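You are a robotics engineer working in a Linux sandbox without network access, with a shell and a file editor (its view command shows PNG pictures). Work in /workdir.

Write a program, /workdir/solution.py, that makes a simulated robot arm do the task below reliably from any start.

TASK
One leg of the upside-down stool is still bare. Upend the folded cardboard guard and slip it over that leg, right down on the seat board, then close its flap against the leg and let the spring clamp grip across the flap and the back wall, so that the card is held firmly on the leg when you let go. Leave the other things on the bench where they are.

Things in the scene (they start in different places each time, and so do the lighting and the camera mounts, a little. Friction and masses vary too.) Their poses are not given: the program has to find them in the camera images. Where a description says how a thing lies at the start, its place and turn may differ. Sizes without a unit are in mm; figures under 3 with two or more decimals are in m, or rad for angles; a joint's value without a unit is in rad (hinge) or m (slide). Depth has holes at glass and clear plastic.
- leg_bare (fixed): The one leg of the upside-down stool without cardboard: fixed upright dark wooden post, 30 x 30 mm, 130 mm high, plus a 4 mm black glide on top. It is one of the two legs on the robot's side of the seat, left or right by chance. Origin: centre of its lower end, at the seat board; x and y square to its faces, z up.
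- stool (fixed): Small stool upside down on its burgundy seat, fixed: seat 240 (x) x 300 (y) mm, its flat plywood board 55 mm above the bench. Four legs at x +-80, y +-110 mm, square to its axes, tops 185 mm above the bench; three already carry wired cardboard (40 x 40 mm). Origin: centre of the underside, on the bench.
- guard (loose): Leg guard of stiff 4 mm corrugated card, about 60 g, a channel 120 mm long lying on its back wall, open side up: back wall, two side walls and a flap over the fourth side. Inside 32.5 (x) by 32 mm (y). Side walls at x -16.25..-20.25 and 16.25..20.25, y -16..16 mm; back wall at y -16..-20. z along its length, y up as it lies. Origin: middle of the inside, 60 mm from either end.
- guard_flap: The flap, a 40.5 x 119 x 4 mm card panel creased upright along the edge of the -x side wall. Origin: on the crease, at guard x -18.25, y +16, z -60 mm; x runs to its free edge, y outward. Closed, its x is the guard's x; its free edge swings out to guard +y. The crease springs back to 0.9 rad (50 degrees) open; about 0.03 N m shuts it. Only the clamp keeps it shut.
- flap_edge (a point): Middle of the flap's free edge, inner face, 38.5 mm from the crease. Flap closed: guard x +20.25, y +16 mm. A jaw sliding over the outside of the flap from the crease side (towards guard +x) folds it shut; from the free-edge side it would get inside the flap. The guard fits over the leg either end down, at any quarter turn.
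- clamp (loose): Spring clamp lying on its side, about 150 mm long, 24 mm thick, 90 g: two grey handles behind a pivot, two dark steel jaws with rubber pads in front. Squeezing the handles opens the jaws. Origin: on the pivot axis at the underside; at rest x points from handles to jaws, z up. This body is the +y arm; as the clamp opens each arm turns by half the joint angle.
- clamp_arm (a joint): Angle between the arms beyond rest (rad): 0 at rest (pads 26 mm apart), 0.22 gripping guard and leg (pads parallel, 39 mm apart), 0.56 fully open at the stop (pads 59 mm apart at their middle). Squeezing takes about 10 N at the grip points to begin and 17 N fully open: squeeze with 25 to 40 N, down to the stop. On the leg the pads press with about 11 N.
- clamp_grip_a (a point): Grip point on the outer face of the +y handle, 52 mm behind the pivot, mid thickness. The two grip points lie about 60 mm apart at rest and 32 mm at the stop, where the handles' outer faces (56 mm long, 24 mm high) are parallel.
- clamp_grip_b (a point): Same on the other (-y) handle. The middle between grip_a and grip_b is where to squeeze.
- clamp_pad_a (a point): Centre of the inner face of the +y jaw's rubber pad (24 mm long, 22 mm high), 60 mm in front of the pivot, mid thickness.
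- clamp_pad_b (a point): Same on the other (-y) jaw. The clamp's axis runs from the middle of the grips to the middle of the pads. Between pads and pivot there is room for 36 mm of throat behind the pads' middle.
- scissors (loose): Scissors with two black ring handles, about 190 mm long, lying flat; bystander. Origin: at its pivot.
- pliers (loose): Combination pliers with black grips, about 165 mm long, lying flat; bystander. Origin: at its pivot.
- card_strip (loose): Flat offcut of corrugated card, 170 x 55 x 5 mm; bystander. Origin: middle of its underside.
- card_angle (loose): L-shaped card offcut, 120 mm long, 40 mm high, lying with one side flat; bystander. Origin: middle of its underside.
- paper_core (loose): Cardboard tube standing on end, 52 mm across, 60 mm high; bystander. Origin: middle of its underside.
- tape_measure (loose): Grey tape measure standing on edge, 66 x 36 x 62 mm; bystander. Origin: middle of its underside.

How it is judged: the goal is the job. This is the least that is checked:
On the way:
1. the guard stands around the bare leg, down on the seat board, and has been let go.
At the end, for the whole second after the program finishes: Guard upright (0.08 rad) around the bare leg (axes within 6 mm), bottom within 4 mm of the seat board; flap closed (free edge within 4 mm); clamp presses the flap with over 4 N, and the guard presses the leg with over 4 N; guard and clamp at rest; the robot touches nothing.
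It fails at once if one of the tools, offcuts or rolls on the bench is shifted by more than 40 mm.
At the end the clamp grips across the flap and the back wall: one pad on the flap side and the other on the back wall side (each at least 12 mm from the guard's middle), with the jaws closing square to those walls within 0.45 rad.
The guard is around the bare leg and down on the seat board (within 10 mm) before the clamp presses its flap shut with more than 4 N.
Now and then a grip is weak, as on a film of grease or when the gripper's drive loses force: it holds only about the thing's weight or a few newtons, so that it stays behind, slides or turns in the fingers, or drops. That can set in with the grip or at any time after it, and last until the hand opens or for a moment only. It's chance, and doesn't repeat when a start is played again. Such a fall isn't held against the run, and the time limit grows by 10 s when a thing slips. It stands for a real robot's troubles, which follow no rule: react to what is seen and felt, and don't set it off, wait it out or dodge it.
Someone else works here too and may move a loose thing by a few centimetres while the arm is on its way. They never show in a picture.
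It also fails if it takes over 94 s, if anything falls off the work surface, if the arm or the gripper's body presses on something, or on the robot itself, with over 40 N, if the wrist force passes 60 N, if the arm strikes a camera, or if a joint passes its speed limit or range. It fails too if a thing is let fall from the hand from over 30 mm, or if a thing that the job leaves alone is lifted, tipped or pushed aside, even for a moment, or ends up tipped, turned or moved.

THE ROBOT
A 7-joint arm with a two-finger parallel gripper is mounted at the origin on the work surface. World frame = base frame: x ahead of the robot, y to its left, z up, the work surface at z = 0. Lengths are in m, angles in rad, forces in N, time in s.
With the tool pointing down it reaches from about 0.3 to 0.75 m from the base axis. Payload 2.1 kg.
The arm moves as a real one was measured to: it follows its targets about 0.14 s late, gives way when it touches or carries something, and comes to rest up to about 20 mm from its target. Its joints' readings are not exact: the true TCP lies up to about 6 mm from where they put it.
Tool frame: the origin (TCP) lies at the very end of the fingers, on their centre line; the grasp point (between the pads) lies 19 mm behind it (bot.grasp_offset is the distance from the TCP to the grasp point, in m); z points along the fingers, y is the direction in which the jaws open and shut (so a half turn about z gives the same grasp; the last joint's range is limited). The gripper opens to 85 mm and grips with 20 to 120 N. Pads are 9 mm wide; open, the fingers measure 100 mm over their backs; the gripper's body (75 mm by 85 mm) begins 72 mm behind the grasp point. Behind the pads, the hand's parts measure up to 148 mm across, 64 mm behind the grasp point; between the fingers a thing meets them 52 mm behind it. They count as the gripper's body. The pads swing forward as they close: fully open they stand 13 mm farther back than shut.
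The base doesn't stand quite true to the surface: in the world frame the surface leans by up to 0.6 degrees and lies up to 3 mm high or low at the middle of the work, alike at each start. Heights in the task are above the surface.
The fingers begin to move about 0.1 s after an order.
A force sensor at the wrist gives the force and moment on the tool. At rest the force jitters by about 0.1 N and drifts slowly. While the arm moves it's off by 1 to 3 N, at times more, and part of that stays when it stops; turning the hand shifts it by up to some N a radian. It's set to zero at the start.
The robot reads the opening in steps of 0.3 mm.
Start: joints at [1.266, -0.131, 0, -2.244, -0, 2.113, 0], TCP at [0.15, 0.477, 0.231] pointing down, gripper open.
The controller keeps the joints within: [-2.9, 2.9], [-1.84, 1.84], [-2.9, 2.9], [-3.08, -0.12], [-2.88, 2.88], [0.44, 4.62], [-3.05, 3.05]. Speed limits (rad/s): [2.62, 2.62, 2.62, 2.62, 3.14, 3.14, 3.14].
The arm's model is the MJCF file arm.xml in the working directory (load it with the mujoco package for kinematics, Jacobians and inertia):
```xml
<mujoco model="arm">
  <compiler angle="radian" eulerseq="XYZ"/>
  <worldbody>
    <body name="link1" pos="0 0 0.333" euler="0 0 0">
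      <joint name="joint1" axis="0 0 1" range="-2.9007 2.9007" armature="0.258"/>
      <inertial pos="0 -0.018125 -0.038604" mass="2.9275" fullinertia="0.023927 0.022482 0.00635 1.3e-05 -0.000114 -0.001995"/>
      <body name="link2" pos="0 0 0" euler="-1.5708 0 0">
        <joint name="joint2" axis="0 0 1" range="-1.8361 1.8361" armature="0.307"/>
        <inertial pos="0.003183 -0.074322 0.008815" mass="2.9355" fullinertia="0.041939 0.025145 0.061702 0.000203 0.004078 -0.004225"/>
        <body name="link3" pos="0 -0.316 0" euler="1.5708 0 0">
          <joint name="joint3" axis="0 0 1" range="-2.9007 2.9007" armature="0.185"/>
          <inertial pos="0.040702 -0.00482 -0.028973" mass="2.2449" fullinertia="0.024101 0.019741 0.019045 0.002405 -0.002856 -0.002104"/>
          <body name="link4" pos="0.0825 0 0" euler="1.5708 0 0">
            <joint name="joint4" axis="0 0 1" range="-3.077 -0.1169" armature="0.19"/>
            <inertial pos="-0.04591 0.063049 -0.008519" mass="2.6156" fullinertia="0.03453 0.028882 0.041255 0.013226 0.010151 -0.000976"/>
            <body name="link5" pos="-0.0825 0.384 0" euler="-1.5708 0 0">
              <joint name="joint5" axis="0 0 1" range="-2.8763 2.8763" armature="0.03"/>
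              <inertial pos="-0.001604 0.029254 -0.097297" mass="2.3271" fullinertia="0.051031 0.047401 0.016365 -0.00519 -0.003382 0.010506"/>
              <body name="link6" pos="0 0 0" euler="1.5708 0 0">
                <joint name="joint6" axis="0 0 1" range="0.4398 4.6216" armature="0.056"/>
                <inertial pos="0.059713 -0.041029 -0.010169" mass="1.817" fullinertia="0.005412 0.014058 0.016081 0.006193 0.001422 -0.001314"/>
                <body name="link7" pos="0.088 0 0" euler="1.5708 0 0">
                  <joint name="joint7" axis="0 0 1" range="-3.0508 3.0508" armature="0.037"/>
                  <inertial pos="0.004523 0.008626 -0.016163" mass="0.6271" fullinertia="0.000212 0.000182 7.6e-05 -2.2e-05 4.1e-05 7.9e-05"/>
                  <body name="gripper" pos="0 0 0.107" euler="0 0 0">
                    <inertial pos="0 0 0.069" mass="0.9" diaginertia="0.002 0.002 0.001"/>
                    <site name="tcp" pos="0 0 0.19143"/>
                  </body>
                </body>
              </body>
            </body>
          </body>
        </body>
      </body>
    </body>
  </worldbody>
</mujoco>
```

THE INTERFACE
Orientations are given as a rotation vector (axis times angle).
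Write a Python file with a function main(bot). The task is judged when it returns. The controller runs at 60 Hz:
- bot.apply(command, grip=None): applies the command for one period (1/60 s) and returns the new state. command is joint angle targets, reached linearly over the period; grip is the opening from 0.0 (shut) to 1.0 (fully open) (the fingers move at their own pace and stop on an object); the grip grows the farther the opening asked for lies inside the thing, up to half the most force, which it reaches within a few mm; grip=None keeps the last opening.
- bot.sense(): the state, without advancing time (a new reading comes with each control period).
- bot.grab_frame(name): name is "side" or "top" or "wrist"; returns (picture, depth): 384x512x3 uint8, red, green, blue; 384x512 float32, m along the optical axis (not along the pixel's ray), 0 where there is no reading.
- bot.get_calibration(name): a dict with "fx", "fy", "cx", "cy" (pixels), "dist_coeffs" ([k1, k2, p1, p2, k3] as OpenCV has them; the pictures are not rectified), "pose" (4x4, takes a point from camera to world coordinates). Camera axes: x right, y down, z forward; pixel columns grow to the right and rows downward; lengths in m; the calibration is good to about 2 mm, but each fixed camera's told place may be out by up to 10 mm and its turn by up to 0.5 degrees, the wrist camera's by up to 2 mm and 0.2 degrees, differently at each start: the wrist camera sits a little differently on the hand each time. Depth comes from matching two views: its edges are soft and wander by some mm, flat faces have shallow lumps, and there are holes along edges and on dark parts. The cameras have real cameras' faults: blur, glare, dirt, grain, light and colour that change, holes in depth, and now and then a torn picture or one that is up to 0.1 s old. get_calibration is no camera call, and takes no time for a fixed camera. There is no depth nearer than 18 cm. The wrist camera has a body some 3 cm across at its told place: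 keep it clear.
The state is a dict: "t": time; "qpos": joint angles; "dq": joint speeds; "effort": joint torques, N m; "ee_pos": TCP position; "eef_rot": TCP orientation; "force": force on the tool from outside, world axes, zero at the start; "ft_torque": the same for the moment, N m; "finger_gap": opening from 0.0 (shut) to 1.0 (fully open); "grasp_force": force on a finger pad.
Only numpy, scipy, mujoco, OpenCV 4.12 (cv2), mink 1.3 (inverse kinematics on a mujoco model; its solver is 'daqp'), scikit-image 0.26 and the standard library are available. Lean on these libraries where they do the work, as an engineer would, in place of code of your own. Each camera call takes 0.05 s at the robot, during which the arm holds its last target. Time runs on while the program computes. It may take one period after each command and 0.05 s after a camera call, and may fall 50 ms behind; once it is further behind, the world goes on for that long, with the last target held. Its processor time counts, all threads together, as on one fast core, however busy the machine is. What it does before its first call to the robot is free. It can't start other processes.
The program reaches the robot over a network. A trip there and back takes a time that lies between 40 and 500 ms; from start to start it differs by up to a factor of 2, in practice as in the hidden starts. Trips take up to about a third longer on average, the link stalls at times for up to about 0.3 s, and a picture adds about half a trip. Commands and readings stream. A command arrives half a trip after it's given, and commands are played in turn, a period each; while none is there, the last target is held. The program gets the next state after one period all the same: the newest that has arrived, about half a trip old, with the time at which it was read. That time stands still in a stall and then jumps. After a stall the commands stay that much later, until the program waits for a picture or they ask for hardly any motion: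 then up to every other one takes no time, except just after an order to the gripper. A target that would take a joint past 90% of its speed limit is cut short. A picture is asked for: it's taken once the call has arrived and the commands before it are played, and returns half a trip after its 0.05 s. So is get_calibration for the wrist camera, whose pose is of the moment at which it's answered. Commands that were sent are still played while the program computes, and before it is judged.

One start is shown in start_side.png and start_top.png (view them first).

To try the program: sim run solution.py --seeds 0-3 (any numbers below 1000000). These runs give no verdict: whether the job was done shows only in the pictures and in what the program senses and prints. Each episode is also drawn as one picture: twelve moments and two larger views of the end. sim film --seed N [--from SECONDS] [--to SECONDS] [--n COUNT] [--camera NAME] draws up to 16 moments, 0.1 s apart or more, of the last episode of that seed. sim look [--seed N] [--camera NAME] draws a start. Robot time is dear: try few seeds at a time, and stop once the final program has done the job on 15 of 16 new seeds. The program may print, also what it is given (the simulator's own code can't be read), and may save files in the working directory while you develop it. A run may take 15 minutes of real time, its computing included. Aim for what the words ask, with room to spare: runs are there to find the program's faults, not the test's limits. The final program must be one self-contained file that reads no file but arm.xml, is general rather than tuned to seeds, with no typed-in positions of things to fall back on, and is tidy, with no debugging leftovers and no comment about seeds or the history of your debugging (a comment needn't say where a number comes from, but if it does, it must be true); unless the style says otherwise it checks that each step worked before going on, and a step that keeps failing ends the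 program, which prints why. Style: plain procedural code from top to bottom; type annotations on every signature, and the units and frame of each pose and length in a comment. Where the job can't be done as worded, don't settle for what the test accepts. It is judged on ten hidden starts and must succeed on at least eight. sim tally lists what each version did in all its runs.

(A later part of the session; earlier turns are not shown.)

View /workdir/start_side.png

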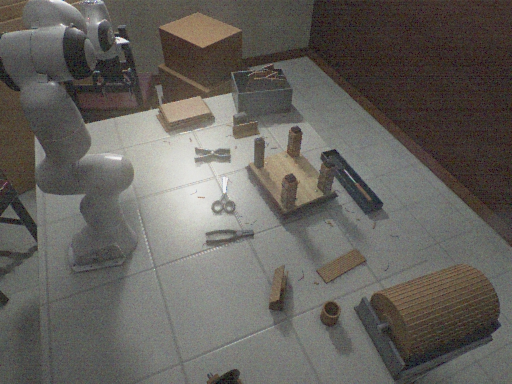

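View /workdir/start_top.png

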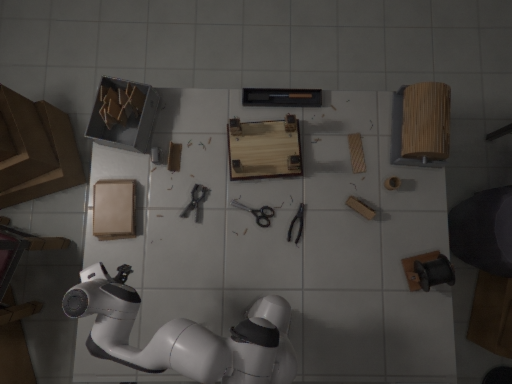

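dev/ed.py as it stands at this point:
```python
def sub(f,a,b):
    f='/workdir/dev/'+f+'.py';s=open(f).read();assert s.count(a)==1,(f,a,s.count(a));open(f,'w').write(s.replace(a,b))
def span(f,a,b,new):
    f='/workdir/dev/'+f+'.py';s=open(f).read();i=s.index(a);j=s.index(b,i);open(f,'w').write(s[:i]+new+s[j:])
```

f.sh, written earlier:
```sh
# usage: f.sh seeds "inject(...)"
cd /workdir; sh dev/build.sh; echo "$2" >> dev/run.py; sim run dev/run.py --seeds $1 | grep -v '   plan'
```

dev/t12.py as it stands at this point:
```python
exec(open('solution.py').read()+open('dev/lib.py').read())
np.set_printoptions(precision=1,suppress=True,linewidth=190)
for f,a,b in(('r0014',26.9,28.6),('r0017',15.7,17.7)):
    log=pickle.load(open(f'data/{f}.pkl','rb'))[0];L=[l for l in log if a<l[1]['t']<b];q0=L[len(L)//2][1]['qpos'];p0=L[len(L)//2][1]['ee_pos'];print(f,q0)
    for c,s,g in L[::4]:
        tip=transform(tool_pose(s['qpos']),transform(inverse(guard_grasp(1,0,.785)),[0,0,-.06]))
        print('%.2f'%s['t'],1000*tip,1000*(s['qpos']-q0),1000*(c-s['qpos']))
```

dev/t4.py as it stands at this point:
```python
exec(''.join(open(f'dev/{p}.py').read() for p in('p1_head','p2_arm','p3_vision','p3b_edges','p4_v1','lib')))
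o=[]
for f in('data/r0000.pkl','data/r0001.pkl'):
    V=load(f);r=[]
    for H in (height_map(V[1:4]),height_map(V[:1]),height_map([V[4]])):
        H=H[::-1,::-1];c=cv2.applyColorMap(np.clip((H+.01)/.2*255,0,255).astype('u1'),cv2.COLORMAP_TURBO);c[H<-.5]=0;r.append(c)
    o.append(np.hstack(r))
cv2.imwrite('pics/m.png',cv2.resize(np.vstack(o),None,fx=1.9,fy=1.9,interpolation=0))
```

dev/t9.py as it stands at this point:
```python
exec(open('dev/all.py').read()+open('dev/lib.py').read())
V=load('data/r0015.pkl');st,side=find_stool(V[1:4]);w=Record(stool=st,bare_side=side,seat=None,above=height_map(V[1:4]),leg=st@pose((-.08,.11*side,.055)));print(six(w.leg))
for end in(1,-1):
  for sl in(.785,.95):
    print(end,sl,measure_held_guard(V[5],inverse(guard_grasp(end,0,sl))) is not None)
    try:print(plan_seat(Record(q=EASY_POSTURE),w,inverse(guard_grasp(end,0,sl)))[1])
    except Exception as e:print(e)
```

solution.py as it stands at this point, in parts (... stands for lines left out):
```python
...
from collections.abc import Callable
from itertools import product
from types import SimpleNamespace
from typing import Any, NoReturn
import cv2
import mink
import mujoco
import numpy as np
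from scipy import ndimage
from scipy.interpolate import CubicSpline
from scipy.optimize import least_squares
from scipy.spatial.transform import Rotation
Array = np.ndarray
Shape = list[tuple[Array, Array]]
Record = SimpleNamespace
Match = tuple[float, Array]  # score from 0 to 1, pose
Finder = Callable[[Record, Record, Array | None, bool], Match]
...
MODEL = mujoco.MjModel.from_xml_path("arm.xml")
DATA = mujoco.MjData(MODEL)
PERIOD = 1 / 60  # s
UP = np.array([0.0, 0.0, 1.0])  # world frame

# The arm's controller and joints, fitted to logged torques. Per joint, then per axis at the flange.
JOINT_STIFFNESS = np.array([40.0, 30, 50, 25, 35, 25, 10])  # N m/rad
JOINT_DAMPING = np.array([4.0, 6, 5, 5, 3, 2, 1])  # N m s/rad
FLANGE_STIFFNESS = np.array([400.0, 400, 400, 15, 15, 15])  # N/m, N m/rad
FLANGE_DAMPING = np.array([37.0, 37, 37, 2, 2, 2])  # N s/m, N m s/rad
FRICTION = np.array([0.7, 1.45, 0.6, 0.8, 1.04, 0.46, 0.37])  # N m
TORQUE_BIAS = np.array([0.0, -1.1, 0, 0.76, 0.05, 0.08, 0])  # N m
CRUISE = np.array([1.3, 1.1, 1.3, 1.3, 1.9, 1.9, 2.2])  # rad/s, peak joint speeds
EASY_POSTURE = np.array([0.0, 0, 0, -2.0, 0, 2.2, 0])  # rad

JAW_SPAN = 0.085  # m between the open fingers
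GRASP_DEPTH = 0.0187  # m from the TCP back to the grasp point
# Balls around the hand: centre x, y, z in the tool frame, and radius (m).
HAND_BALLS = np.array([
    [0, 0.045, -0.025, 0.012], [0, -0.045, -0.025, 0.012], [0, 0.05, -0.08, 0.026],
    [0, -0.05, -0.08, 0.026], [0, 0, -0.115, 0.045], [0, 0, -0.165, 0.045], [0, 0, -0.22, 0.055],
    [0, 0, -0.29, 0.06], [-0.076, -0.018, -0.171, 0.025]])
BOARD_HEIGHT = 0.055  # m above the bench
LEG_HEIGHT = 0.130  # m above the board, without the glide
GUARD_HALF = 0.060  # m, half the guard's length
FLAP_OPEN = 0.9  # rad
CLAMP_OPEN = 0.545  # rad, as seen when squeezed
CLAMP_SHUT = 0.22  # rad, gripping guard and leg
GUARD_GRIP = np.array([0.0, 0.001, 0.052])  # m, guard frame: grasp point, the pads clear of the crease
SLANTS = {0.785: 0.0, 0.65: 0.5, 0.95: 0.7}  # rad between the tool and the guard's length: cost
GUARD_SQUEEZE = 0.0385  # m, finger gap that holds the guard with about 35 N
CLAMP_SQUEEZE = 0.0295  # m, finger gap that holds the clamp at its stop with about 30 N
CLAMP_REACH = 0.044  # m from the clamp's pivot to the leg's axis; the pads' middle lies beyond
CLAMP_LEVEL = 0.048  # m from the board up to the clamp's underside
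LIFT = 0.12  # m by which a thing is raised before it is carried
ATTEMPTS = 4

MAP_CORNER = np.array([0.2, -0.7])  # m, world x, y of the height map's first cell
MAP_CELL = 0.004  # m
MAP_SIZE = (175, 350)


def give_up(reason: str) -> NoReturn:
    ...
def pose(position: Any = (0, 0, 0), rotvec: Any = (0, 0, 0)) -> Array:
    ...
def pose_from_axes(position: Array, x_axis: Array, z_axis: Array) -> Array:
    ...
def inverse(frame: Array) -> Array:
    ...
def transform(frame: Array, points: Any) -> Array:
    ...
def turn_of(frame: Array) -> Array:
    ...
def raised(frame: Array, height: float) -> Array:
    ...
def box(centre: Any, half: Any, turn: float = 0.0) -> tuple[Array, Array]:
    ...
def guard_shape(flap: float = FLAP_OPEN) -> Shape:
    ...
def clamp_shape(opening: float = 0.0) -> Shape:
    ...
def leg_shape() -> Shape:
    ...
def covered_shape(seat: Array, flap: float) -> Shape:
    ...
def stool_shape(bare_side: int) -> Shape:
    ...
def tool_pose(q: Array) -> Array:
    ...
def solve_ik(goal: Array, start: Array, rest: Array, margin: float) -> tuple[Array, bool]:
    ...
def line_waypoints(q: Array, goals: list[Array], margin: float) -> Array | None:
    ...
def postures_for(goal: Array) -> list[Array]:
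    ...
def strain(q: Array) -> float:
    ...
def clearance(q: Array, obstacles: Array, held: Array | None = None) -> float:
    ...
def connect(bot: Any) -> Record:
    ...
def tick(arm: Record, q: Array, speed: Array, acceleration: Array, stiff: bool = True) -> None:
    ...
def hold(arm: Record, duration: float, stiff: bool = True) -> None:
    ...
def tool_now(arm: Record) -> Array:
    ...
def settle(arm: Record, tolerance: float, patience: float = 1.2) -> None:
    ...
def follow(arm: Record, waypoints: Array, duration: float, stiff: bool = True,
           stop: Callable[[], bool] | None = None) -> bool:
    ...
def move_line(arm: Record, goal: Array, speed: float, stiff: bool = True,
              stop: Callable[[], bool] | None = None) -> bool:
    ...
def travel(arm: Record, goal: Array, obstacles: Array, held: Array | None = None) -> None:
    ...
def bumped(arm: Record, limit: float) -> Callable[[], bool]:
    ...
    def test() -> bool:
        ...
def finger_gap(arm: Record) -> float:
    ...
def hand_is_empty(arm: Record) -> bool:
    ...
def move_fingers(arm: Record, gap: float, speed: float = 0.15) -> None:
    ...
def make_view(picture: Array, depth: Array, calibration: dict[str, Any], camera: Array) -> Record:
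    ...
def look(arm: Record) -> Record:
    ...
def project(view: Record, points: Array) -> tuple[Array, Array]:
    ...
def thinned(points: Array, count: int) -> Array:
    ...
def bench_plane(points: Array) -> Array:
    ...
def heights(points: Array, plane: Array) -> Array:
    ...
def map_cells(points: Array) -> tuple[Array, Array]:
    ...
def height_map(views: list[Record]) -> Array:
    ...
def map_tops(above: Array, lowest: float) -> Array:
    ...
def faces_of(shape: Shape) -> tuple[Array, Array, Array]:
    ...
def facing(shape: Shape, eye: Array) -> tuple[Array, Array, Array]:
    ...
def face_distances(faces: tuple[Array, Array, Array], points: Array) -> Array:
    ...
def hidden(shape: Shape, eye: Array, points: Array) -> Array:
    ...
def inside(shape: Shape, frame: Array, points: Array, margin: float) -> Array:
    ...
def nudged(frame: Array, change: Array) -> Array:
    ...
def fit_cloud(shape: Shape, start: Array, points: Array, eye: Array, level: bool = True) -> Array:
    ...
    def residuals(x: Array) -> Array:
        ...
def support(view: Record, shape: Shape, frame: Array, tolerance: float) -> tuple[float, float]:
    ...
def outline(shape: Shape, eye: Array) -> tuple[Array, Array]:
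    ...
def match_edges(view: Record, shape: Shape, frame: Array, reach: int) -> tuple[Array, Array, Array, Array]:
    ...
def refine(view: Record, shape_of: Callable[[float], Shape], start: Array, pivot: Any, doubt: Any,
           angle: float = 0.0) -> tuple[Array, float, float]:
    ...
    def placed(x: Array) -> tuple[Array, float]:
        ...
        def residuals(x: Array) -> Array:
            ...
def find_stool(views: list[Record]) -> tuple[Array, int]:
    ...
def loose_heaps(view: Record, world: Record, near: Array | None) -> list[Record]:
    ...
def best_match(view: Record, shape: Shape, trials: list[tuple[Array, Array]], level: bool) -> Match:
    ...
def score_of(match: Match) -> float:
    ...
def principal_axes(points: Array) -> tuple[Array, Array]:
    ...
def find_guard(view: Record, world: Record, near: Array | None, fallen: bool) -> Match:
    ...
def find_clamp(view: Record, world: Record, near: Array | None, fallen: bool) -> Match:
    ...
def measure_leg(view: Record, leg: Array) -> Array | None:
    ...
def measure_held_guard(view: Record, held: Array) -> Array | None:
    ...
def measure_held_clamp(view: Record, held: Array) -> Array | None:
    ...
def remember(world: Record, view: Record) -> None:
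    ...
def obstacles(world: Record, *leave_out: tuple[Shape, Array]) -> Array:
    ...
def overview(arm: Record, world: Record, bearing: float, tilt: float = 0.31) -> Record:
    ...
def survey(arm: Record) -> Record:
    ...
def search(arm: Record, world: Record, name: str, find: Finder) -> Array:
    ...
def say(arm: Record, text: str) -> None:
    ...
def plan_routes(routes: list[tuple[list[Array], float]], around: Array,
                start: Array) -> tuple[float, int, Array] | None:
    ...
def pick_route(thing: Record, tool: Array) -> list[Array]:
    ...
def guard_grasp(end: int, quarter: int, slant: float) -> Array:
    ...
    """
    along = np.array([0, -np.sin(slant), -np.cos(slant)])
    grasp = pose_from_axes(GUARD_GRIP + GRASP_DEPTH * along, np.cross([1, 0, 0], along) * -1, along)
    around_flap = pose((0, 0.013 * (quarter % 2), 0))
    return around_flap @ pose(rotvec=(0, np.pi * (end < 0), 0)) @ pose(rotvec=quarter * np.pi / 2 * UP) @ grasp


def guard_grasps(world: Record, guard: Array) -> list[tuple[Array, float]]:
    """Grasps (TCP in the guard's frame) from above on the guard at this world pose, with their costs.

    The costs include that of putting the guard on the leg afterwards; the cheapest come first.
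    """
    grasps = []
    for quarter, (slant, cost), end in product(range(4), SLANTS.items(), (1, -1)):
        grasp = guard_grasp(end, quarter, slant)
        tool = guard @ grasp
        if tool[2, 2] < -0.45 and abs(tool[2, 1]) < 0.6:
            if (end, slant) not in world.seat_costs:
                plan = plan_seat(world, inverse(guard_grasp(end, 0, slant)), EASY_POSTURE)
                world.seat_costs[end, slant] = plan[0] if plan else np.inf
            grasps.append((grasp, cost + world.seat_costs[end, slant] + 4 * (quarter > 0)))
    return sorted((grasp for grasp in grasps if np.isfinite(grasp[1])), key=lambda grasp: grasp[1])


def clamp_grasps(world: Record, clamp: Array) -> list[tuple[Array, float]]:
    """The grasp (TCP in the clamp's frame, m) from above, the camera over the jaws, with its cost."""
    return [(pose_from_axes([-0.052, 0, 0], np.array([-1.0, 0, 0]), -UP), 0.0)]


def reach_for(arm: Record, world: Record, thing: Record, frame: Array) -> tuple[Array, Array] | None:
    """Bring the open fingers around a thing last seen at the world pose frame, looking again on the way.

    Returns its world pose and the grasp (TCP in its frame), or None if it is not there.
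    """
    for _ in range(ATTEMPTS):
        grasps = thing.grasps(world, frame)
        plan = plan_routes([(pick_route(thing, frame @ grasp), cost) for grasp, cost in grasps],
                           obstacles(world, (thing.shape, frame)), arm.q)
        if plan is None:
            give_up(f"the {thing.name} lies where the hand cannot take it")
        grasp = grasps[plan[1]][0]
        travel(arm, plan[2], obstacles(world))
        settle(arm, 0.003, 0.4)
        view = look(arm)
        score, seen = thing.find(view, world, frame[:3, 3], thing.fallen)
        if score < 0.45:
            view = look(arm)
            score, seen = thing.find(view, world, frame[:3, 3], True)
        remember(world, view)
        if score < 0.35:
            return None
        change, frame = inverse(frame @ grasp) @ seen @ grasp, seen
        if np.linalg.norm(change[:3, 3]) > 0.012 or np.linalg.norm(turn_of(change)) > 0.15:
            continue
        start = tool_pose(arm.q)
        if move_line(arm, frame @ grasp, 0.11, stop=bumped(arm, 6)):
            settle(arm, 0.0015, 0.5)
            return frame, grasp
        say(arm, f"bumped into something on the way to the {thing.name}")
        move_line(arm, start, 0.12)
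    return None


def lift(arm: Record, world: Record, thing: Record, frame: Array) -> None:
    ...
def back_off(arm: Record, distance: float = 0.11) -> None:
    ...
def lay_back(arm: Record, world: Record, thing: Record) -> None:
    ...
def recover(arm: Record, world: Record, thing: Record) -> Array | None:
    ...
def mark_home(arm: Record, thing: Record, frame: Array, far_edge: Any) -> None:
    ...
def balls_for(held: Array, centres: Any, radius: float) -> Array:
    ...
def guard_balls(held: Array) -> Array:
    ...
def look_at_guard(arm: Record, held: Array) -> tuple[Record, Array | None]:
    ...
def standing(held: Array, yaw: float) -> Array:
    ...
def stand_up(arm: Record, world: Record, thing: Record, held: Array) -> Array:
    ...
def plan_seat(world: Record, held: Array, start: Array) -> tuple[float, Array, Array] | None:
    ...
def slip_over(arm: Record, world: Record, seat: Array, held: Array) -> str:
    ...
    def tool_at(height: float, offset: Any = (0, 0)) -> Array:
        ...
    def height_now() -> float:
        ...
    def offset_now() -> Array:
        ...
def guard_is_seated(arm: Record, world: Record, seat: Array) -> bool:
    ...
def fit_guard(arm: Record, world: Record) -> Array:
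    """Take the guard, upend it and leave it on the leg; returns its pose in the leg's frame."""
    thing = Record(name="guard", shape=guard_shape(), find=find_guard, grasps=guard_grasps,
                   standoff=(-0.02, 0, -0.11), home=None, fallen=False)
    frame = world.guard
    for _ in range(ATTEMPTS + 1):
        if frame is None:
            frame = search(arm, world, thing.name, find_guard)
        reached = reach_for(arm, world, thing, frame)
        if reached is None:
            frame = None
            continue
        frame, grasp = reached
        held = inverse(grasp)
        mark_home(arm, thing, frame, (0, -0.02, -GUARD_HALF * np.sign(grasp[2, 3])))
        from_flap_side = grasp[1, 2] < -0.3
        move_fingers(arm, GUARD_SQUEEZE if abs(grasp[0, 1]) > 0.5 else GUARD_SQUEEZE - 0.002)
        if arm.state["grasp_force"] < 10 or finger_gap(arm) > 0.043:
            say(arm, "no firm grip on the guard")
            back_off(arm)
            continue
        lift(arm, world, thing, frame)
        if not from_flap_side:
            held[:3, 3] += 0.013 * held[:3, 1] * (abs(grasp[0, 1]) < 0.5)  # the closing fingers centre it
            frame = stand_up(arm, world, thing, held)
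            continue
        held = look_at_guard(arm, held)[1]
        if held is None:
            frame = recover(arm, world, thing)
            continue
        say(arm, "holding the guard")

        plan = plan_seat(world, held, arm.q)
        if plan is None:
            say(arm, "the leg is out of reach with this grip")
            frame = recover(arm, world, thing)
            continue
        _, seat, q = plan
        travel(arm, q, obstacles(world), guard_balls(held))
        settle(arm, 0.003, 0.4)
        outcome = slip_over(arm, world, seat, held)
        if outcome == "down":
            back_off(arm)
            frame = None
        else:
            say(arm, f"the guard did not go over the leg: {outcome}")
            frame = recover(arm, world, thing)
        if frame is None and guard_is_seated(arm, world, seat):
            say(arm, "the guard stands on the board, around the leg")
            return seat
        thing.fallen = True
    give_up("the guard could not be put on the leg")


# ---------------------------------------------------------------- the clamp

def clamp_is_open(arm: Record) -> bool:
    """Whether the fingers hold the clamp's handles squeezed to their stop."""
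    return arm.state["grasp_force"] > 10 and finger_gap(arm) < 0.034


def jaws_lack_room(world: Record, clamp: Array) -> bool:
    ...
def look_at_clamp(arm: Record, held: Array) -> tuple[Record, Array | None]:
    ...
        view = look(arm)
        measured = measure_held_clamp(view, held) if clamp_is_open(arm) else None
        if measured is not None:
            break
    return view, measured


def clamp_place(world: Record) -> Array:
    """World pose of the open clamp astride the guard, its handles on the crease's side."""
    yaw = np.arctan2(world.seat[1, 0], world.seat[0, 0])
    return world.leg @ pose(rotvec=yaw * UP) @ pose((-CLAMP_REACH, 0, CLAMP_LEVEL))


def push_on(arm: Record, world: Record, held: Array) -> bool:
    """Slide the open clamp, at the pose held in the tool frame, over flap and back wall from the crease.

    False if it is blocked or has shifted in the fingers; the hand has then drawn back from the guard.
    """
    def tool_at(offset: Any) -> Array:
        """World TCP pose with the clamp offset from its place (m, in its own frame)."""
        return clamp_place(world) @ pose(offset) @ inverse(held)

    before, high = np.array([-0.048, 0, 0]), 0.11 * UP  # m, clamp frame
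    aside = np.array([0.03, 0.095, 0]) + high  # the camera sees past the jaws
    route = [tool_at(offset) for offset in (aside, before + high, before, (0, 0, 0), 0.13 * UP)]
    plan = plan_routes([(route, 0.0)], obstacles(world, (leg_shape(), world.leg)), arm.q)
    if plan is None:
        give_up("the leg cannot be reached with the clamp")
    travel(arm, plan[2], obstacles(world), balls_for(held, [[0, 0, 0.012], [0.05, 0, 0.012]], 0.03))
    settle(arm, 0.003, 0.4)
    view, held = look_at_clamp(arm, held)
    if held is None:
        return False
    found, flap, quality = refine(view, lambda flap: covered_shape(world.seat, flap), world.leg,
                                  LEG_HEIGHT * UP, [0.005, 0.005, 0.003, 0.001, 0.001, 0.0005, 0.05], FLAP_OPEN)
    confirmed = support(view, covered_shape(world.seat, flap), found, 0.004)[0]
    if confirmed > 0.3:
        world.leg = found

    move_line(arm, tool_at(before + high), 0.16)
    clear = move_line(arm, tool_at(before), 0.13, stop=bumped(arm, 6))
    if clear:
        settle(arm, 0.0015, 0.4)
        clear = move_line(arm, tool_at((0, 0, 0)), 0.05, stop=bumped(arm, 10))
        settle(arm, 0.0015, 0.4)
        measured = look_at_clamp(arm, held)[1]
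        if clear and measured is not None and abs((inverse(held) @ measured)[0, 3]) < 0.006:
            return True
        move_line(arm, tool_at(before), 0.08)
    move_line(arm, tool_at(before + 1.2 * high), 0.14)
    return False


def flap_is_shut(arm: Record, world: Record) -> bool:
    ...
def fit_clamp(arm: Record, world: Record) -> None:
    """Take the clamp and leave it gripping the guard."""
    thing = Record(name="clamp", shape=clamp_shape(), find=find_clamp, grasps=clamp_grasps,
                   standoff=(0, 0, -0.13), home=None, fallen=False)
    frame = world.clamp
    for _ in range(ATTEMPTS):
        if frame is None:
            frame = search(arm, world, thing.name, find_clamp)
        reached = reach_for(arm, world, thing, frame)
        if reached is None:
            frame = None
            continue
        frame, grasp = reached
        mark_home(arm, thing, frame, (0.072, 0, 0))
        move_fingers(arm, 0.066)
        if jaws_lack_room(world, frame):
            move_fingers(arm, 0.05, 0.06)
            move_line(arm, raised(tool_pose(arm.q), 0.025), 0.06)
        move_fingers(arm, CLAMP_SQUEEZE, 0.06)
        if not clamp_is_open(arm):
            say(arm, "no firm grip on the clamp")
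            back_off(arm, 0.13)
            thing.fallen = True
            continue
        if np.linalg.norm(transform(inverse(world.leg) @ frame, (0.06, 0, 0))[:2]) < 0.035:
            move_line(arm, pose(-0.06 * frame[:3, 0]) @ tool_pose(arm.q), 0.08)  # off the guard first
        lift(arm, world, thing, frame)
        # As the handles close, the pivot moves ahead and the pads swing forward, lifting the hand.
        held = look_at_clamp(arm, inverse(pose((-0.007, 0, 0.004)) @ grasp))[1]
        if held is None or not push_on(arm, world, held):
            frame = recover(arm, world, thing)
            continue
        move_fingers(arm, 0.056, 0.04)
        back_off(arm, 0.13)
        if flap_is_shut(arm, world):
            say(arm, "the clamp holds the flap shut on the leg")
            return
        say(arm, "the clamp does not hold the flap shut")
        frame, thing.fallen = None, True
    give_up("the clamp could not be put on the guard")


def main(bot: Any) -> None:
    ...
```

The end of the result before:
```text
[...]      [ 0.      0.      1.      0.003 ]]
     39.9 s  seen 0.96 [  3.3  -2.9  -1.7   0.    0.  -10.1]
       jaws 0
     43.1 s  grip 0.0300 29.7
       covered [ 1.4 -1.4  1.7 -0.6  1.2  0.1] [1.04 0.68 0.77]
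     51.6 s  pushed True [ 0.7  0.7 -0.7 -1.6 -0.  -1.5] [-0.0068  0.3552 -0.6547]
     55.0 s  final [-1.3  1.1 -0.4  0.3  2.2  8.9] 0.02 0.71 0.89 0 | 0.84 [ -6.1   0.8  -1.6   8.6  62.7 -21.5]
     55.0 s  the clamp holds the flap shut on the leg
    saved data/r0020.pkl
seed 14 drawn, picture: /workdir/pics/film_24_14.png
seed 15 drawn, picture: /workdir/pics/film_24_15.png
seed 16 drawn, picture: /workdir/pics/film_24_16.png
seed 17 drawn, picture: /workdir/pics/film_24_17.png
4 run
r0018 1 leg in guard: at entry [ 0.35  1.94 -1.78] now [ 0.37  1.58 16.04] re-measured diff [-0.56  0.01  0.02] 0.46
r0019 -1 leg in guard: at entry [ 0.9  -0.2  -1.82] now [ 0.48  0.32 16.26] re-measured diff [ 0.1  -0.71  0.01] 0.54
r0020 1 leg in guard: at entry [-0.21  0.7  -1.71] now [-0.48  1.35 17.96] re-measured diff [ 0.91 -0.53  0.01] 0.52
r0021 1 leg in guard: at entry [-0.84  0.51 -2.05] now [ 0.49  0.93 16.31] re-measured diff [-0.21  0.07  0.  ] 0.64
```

```bash
cd /workdir; python - <<'E'
import pickle,cv2,numpy as np
r=[]
for f in('r0018','r0019'):
    log,fr,cal=pickle.load(open(f'data/{f}.pkl','rb'));r.append(fr[-1]['im'][...,::-1])
cv2.imwrite('pics/m.png',cv2.resize(np.hstack(r),None,fx=1.8,fy=1.8))
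E
cat > dev/t14.py <<'E'
exec(open('dev/all.py').read()+open('dev/lib.py').read())
for f in('r0018','r0019'):
    V=load(f'data/{f}.pkl');st,side=find_stool(V[1:4]);w=Record(stool=st,bare_side=side,seat=np.eye(4),leg=st@pose((-.08,.11*side,.115)),above=np.zeros(MAP_SIZE))
    for v in V[1:4]+V[-1:]:remember(w,v)
    s,C=find_clamp(V[-1],w,None,True);print(s,six(C),six(inverse(st)@C))
    g=C@clamp_grasps(0,0)[0][0];O=obstacles(w,(clamp_shape(),C));print(plan_routes([(pick_route(Record(standoff=(0,0,-.13)),g),0)],O,EASY_POSTURE))
    for b in HAND_BALLS:
        o=transform(g,b[:3])-O;o[:,2]=np.maximum(o[:,2],0);d=np.linalg.norm(o,axis=1);print(b*1000,round(1000*(d.min()-b[3])),1000*transform(inverse(C),O[d.argmin()]))
E
OMP_NUM_THREADS=1 OPENBLAS_NUM_THREADS=1 python dev/t14.py
```

View /workdir/pics/m.png

```text
stool widths [0.03 0.04] 1
0.8430704862205168 [ 541.22  111.91    0.93    0.      0.   1558.13] [-176.42   80.39   -2.12    0.      0.   1839.31]
   plan 0 [ 0.53  0.73 -0.68 -1.45 -2.66  4.27 -1.78] [ 0.53  0.74 -0.67 -1.46 -2.66  4.26 -1.79] -0.007 1.79
   plan 0 [ 0.21  0.13 -0.1  -2.21  0.02  2.34  1.68] [ 0.21  0.14 -0.1  -2.22  0.02  2.36  1.68] -0.007 0.19
None
[  0.  45. -25.  12.] 64 [-63.41 118.42   9.79]
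[  0. -45. -25.  12.] -7 [-49.29 -49.41  51.89]
[  0.  50. -80.  26.] 72 [-85.44 -37.87  53.68]
[  0. -50. -80.  26.] 0 [-61.29 -49.56  55.87]
[   0.    0. -115.   45.] 33 [-61.29 -49.56  55.87]
[   0.    0. -165.   45.] 35 [ -1.14 -60.8  158.5 ]
[   0.    0. -220.   55.] 44 [ 10.86 -60.65 173.93]
[   0.    0. -290.   60.] 85 [ 10.86 -60.65 173.93]
[ -76.  -18. -171.   25.] 20 [ 10.86 -60.65 173.93]
stool widths [0.04 0.03] -1
0.7391194884239178 [ 563.5    65.12   56.93   19.35  -28.37 -479.34] [ -94.59   68.5    51.03   20.66  -27.29 -380.44]
   plan 0 [ 0.17 -0.04 -0.   -2.28  0.01  2.27 -2.5 ] [ 0.17 -0.02 -0.   -2.27  0.01  2.29 -2.5 ] -0.007 0.17
None
[  0.  45. -25.  12.] 6 [-32.23  48.78 106.58]
[  0. -45. -25.  12.] 44 [ -1.01 -44.61   1.58]
[  0.  50. -80.  26.] -7 [-32.23  48.78 106.58]
[  0. -50. -80.  26.] 49 [-15.45  17.04 114.6 ]
[   0.    0. -115.   45.] -5 [-15.45  17.04 114.6 ]
[   0.    0. -165.   45.] 19 [ -9.99  33.61 129.66]
[   0.    0. -220.   55.] 50 [ -9.99  33.61 129.66]
[   0.    0. -290.   60.] 109 [-15.49  44.3  131.28]
[ -76.  -18. -171.   25.] 42 [ -4.52  22.89 126.85]
```

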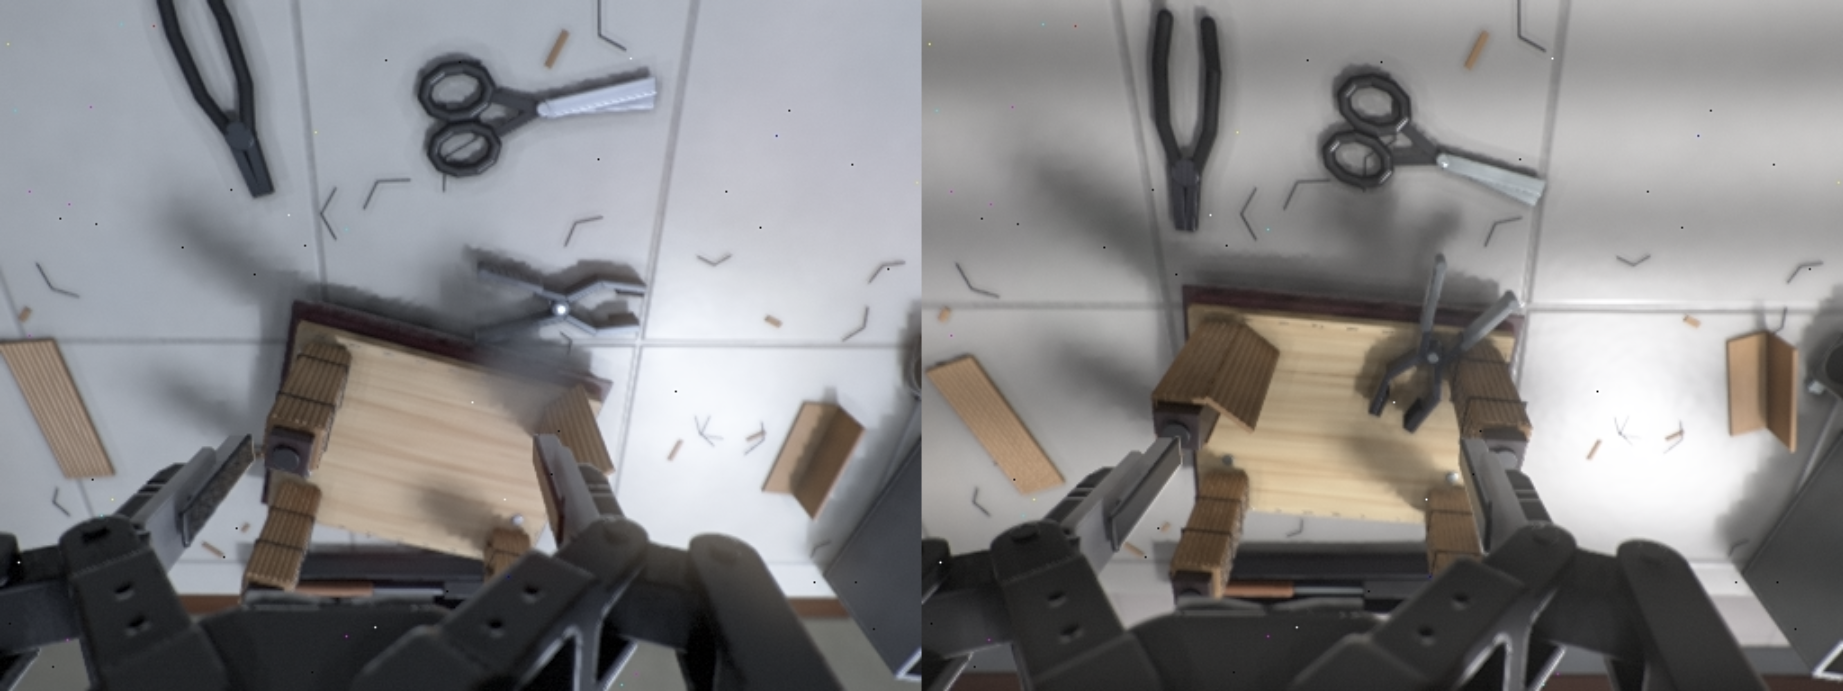

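```bash
cd /workdir/dev; python - <<'E'
from ed import *
sub('p1_head','TORQUE_BIAS = np.array([0.0, -1.1, 0, 0.76, 0.05, 0.08, 0])','TORQUE_BIAS = np.array([0.25, -1.25, 0.2, 0.82, 0, 0.08, 0])')
span('p5_steps','def clamp_grasps','def reach_for','''def clamp_grasps(world: Record, clamp: Array) -> list[Record]:
    """Grasps (see guard_grasps) on the clamp, the camera over its jaws.

    The first squeezes both handles; the others pinch one, to get the clamp out of a tight spot.
    """
    down = pose_from_axes(np.zeros(3), np.array([-1.0, 0, 0]), -UP)
    return [Record(tool=pose((-0.052, 0, 0)) @ down, opening=JAW_SPAN, cost=0.0)] + [
        Record(tool=pose((-0.058, 0.0285 * side, 0.004), -0.28 * side * UP) @ down, opening=0.04, cost=2.5)
        for side in (1, -1)]


''')
sub('p5_steps','''def guard_grasps(world: Record, guard: Array) -> list[tuple[Array, float]]:
    """Grasps (TCP in the guard's frame) from above on the guard at this world pose, with their costs.

    The costs include that of putting the guard on the leg afterwards; the cheapest come first.
''','''def guard_grasps(world: Record, guard: Array) -> list[Record]:
    """Grasps from above on the guard at this world pose, the cheapest first.

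    Each has the TCP's pose in the thing's frame (tool), the fingers' opening beforehand (m), and a
    cost, which here includes that of putting the guard on the leg afterwards.
''')
sub('p5_steps','''            grasps.append((grasp, cost + world.seat_costs[end, slant] + 4 * (quarter > 0)))
    return sorted((grasp for grasp in grasps if np.isfinite(grasp[1])), key=lambda grasp: grasp[1])''','''            grasps.append(Record(tool=grasp, opening=JAW_SPAN,
                                 cost=cost + world.seat_costs[end, slant] + 4 * (quarter > 0)))
    return sorted((grasp for grasp in grasps if np.isfinite(grasp.cost)), key=lambda grasp: grasp.cost)''')
sub('p5_steps','(pick_route(thing, frame @ grasp), cost) for grasp, cost in grasps]','(pick_route(thing, frame @ grasp.tool), grasp.cost) for grasp in grasps]')
sub('p5_steps','grasp = grasps[plan[1]][0]','grasp, opening = grasps[plan[1]].tool, grasps[plan[1]].opening')
sub('p5_steps','''        start = tool_pose(arm.q)
        if move_line(arm, frame @ grasp''','''        start, arm.grip = tool_pose(arm.q), opening / JAW_SPAN
        if move_line(arm, frame @ grasp''')
sub('p5_steps','''        move_line(arm, start, 0.12)
''','''        move_line(arm, start, 0.12)
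        arm.grip = 1.0
''')
sub('p5_steps','''        mark_home(arm, thing, frame, (0.072, 0, 0))
''','''        mark_home(arm, thing, frame, (0.072, 0, 0))
        if abs(grasp[1, 3]) > 0.01:
            frame = fetch_out(arm, world, thing, frame, grasp)
            continue
''')
sub('p5_steps','def clamp_place','''def fetch_out(arm: Record, world: Record, thing: Record, frame: Array, grasp: Array) -> Array | None:
    """Carry the clamp by one handle from the world pose frame to where it first lay.

    grasp is the TCP's pose in its frame. Returns its new world pose, or None if it was lost.
    """
    say(arm, "the clamp lies in a tight spot; moving it")
    move_fingers(arm, 0.005)
    lift(arm, world, thing, frame)
    tool = thing.home @ grasp
    plan = plan_routes([([raised(tool, 0.05), tool, raised(tool, LIFT)], 0.0)], obstacles(world), arm.q)
    if plan is None:
        give_up("there is no room to put the clamp down")
    travel(arm, plan[2], obstacles(world), clamp_balls(inverse(grasp)))
    lost = hand_is_empty(arm)
    move_line(arm, raised(tool, -0.004), 0.06, stop=bumped(arm, 4))
    move_fingers(arm, 0.04)
    move_line(arm, raised(tool, LIFT), 0.16)
    move_fingers(arm, JAW_SPAN)
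    return None if lost else thing.home


def clamp_place''')
sub('p5_steps','balls_for(held, [[0, 0, 0.012], [0.05, 0, 0.012]], 0.03))','clamp_balls(held))')
sub('p5_steps','def clamp_is_open','''def clamp_balls(held: Array) -> Array:
    """Balls (see clearance) around the clamp at this pose in the tool frame."""
    return balls_for(held, [[x, 0, 0.012] for x in (-0.05, 0, 0.05)], 0.03)


def clamp_is_open''')
sub('p5_steps','''    frame = world.clamp
    for _ in range(ATTEMPTS):''','''    frame = world.clamp
    for _ in range(ATTEMPTS):''')
sub('p5_steps','for _ in range(ATTEMPTS + 1):','for _ in range(ATTEMPTS):')
sub('p1_head','ATTEMPTS = 4','ATTEMPTS = 5')
E
cd ..; sh dev/f.sh 15-16 "inject('travel',2,1.3,.6,.07)" | grep -v '   held\|   clamp \[\|arch'; sh dev/f.sh 18-19 "jaws_lack_room=lambda *a:True
inject('lift',2,.3,.5,.0585)" | grep -v '   held\|arch'
```

```text
seed 15: stopped at 104.01 s: out of time (104.01 s, 4.39 s of it while the program computed)
  peaks (forces smoothed over 0.04 s; joint_speed as a share of its limit): {'wrist_N': 32.98, 'joint_speed': 0.69}
  printed:
    stool widths [0.0251 0.0376] 1
    guard 0.9 [0.488  0.3709 0.0192]
    clamp 0.88 [ 0.5008 -0.3179  0.0006]
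      8.4 s  seen 0.92 [-2.7 -0.2  2.4  0.   1.6  0. ]
     10.8 s  grip 0.0390 30.3
     12.2 s  holding the guard
       leg [-1.4 -2.1 -3.4  1.1 -2.7  0. ] 0.75 0.9
     18.4 s  peck [ 0.     -0.0015] 0.1134 [ 0.0526 -0.9933  0.1055]
     20.4 s  down 0.0010 [-1.3476 -0.6869  2.3272]
     22.4 s  seated [ 0.004  -0.0002  0.0014] 0.92 0.81 0.65
     22.4 s  the guard stands on the board, around the leg
     24.4 s  seen 0.98 [-1.7  3.3  2.4  0.   0.  -4.1]
       jaws 0
     27.6 s  grip 0.0303 32.3
    INJECT travel {'t0': 30.3333, 'dur': 0.6, 'gap': 0.07}
     31.8 s  the clamp is not in the hand
     [ 0.9999  0.0102  0.      0.1166]
     [ 0.      0.      1.      0.0009]]
     37.0 s  seen 0.98 [ 0.   3.5  0.2  0.   0.  -4.1]
     38.3 s  bumped into something on the way to the clamp
     41.8 s  seen 0.98 [-1.   0.6 -0.   0.   0.   3.3]
     43.2 s  bumped into something on the way to the clamp
     46.6 s  seen 0.97 [ 0.3 -0.3  0.   0.   0.  -4.8]
     48.0 s  bumped into something on the way to the clamp
     51.4 s  seen 0.98 [-0.2  0.  -0.   0.   0.   5.5]
     52.8 s  bumped into something on the way to the clamp
     56.3 s  seen 0.98 [ 0.1  0.2 -0.   0.   0.  -2.3]
     57.6 s  bumped into something on the way to the clamp
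     [ 1.      0.0067  0.      0.1168]
     [ 0.      0.      1.      0.0009]]
     63.4 s  seen 0.98 [-1.2  3.7  0.2  0.   0.  -1. ]
     64.7 s  bumped into something on the way to the clamp
     68.2 s  seen 0.98 [ 0.8 -0.4  0.   0.   0.  -2.5]
     69.5 s  bumped into something on the way to the clamp
     73.0 s  seen 0.97 [-0.5  0.  -0.   0.   0.   5.6]
     74.3 s  bumped into something on the way to the clamp
     77.7 s  seen 0.98 [-0.4  0.3  0.   0.   0.  -0. ]
     79.1 s  bumped into something on the way to the clamp
     82.5 s  seen 0.97 [  1.   -0.4  -0.    0.    0.  -10.8]
     83.9 s  bumped into something on the way to the clamp
     [ 1.      0.0002  0.      0.1163]
     [ 0.      0.      1.      0.0009]]
     89.3 s  seen 0.97 [-0.9  3.1  0.2  0.   0.  -7.4]
     90.7 s  bumped into something on the way to the clamp
     94.2 s  seen 0.97 [ -0.2  -0.    0.    0.    0.  -13.5]
     95.5 s  bumped into something on the way to the clamp
     99.0 s  seen 0.96 [ 1.4  0.4 -0.   0.   0.  16.7]
    100.4 s  bumped into something on the way to the clamp
    103.9 s  seen 1.00 [  0.1  -0.2  -0.    0.    0.  -14.9]
seed 16: ran (62.67 s, 3.44 s of it while the program computed)
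  peaks (forces smoothed over 0.04 s; joint_speed as a share of its limit): {'wrist_N': 7.01, 'joint_speed': 0.69}; upsets: ['guard was moved 20 mm at 8.6 s']
  printed:
    stool widths [0.0383 0.0284] -1
    guard 0.94 [0.5081 0.3688 0.0213]
    clamp 0.78 [ 0.4719 -0.413   0.0042]
     10.0 s  seen 0.91 [ 19.9  -1.7  10.5   0.  -14.7   0. ]
     11.9 s  seen 0.95 [ 0.5  0.4 -0.4  0.   1.7  0. ]
     14.3 s  grip 0.0393 32.2
     15.8 s  holding the guard
       leg [-2.2 -1.2 -3.8 -0.5 -1.2  0.1] 0.88 0.81
     22.3 s  peck [ 0.     -0.0015] 0.1138 [-0.5653  0.8723 -0.8253]
     24.2 s  down 0.0012 [-1.7055  2.0738  4.533 ]
     26.2 s  seated [ 0.0007 -0.0001  0.0025] 0.90 0.87 0.73
     26.2 s  the guard stands on the board, around the leg
     28.6 s  seen 0.98 [ -4.4  -1.1   0.9   0.    0.  -10.3]
       jaws 0
     31.8 s  grip 0.0300 29.8
    INJECT travel {'t0': 34.583299999999994, 'dur': 0.6, 'gap': 0.07}
     39.5 s  the clamp is not in the hand
     [ 0.7969 -0.6041  0.     -0.3239]
     [ 0.      0.      1.      0.0024]]
     45.2 s  seen 0.96 [ -2.3   3.3   2.3   0.    0.  -25.7]
       jaws 0
     48.5 s  grip 0.0300 29.7
       covered [ 1.3  0.7  2.1 -0.4 -1.3 -0. ] [1.01 0.66 0.86]
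     57.5 s  pushed True [-0.1  1.6  0.3 -3.4  0.4 -2.8] [ 0.3127  1.1158 -0.6241]
     61.1 s  final [-0.9  0.6  0.6  1.6  0.7 -0.3] 0.03 0.65 0.85 0 | 0.00 [-524.    63.5 -105.8    1.     2.5   90.5]
     61.1 s  the clamp holds the flap shut on the leg
    saved data/r0022.pkl
seed 15 drawn, picture: /workdir/pics/film_26_15.png
seed 16 drawn, picture: /workdir/pics/film_26_16.png
2 run
seed 18: ran (46.47 s, 3.57 s of it while the program computed)
  peaks (forces smoothed over 0.04 s; joint_speed as a share of its limit): {'wrist_N': 4.91, 'joint_speed': 0.6}; upsets: ['guard was moved 35 mm at 8.6 s']
  printed:
    stool widths [0.0271 0.0362] 1
    guard 0.95 [0.4844 0.3675 0.0186]
    clamp 0.8 [ 0.5173 -0.3329 -0.0003]
      9.8 s  seen 0.92 [ 33.4   2.2 -10.5   0.   -0.2   0. ]
     12.3 s  seen 0.94 [-1.1 -2.8  3.   0.  -5.9  0. ]
     14.5 s  grip 0.0390 30.1
     15.9 s  holding the guard
       leg [-2.1 -2.9 -3.4  1.2 -0.6  0.1] 0.8 0.91
     22.2 s  peck [ 0.     -0.0015] 0.1136 [ 1.1309 -0.1344 -0.0454]
     24.2 s  down 0.0003 [-0.3004 -0.7579  1.5889]
     26.2 s  seated [0.0031 0.0005 0.0012] 0.90 0.84 0.69
     26.2 s  the guard stands on the board, around the leg
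     28.3 s  seen 0.98 [-2.2 -1.5  3.4  0.   0.  -9.6]
     32.6 s  grip 0.0300 30.2
    INJECT lift {'t0': 32.8583, 'dur': 0.5, 'gap': 0.0585}
       clamp [ -0.6  -2.5   2.3   2.4   2.9 -36.3] 0.62
       clamp [-0.1  0.1  0.   1.  -4.   0.7] 0.69
       covered [ 3.9  0.3  1.6 -0.2  0.2  0. ] [0.91 0.64 0.84]
     41.3 s  pushed True [-0.2  0.8  1.1 -1.9  0.8  1.6] [ 0.4977 -0.7698 -0.9674]
       clamp [  0.9   0.3   0.2   7.2 -13.3   1.9] 0.51
       clamp [  1.    0.3   0.2   6.8 -14.9   2.2] 0.51
       clamp [-0.4  0.1 -1.4  5.7 13.8 -0.3] 0.48
     44.8 s  final [-2.9 -1.2 -0.1 -0.1 -0.9 15.2] 0.04 0.76 0.87 0 | 0.78 [ -3.7   1.2  -4.7 -10.6  23.2 -16.3]
     44.8 s  the clamp holds the flap shut on the leg
    saved data/r0024.pkl
seed 19: ran (42.28 s, 2.83 s of it while the program computed)
  peaks (forces smoothed over 0.04 s; joint_speed as a share of its limit): {'wrist_N': 5.16, 'joint_speed': 0.6}
  printed:
    stool widths [0.0279 0.0361] 1
    guard 0.91 [ 0.482  -0.4081  0.0231]
    clamp 0.85 [0.4889 0.3109 0.003 ]
      9.4 s  seen 0.96 [ 2.2  1.8  0.9  0.  -5.8  0. ]
     11.7 s  grip 0.0390 30.7
     13.2 s  holding the guard
       leg [ 5.  -1.2 -4.3 -0.3  3.1  0.1] 0.9 0.91
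     19.1 s  peck [ 0.     -0.0015] 0.1141 [-0.1598 -0.1849 -0.7066]
     21.1 s  down -0.0009 [-2.079   0.0496  2.2694]
     23.1 s  seated [ 0.0003  0.002  -0.0003] 0.88 0.80 0.81
     23.1 s  the guard stands on the board, around the leg
     25.1 s  seen 0.97 [  1.7   1.   -2.3   0.    0.  -19.6]
     29.5 s  grip 0.0300 29.3
    INJECT lift {'t0': 29.825, 'dur': 0.5, 'gap': 0.0585}
       clamp [  0.2  -0.8  -1.2   0.1 -43.5 -29.8] 0.63
       clamp [ 0.4 -0.   0.3 -0.6 -0.4 -0.4] 0.65
       covered [-0.8  5.   1.2  0.3 -0.6  0. ] [0.85 0.56 0.91]
     37.3 s  pushed True [ 0.6 -0.9 -0.4  0.7  0.2 -0.8] [-0.576  -0.7907 -1.4418]
       clamp [-0.7  0.1  0.3  7.6 27.9  0.6] 0.59
     40.6 s  final [-0.4 -1.3 -0.6  0.9  0.9  0.4] 0.02 0.67 0.85 0 | 0.88 [ -5.1  -2.4  -0.1 -11.2  56.2 -26.7]
     40.6 s  the clamp holds the flap shut on the leg
    saved data/r0023.pkl
seed 18 drawn, picture: /workdir/pics/film_28_18.png
seed 19 drawn, picture: /workdir/pics/film_28_19.png
2 run
```

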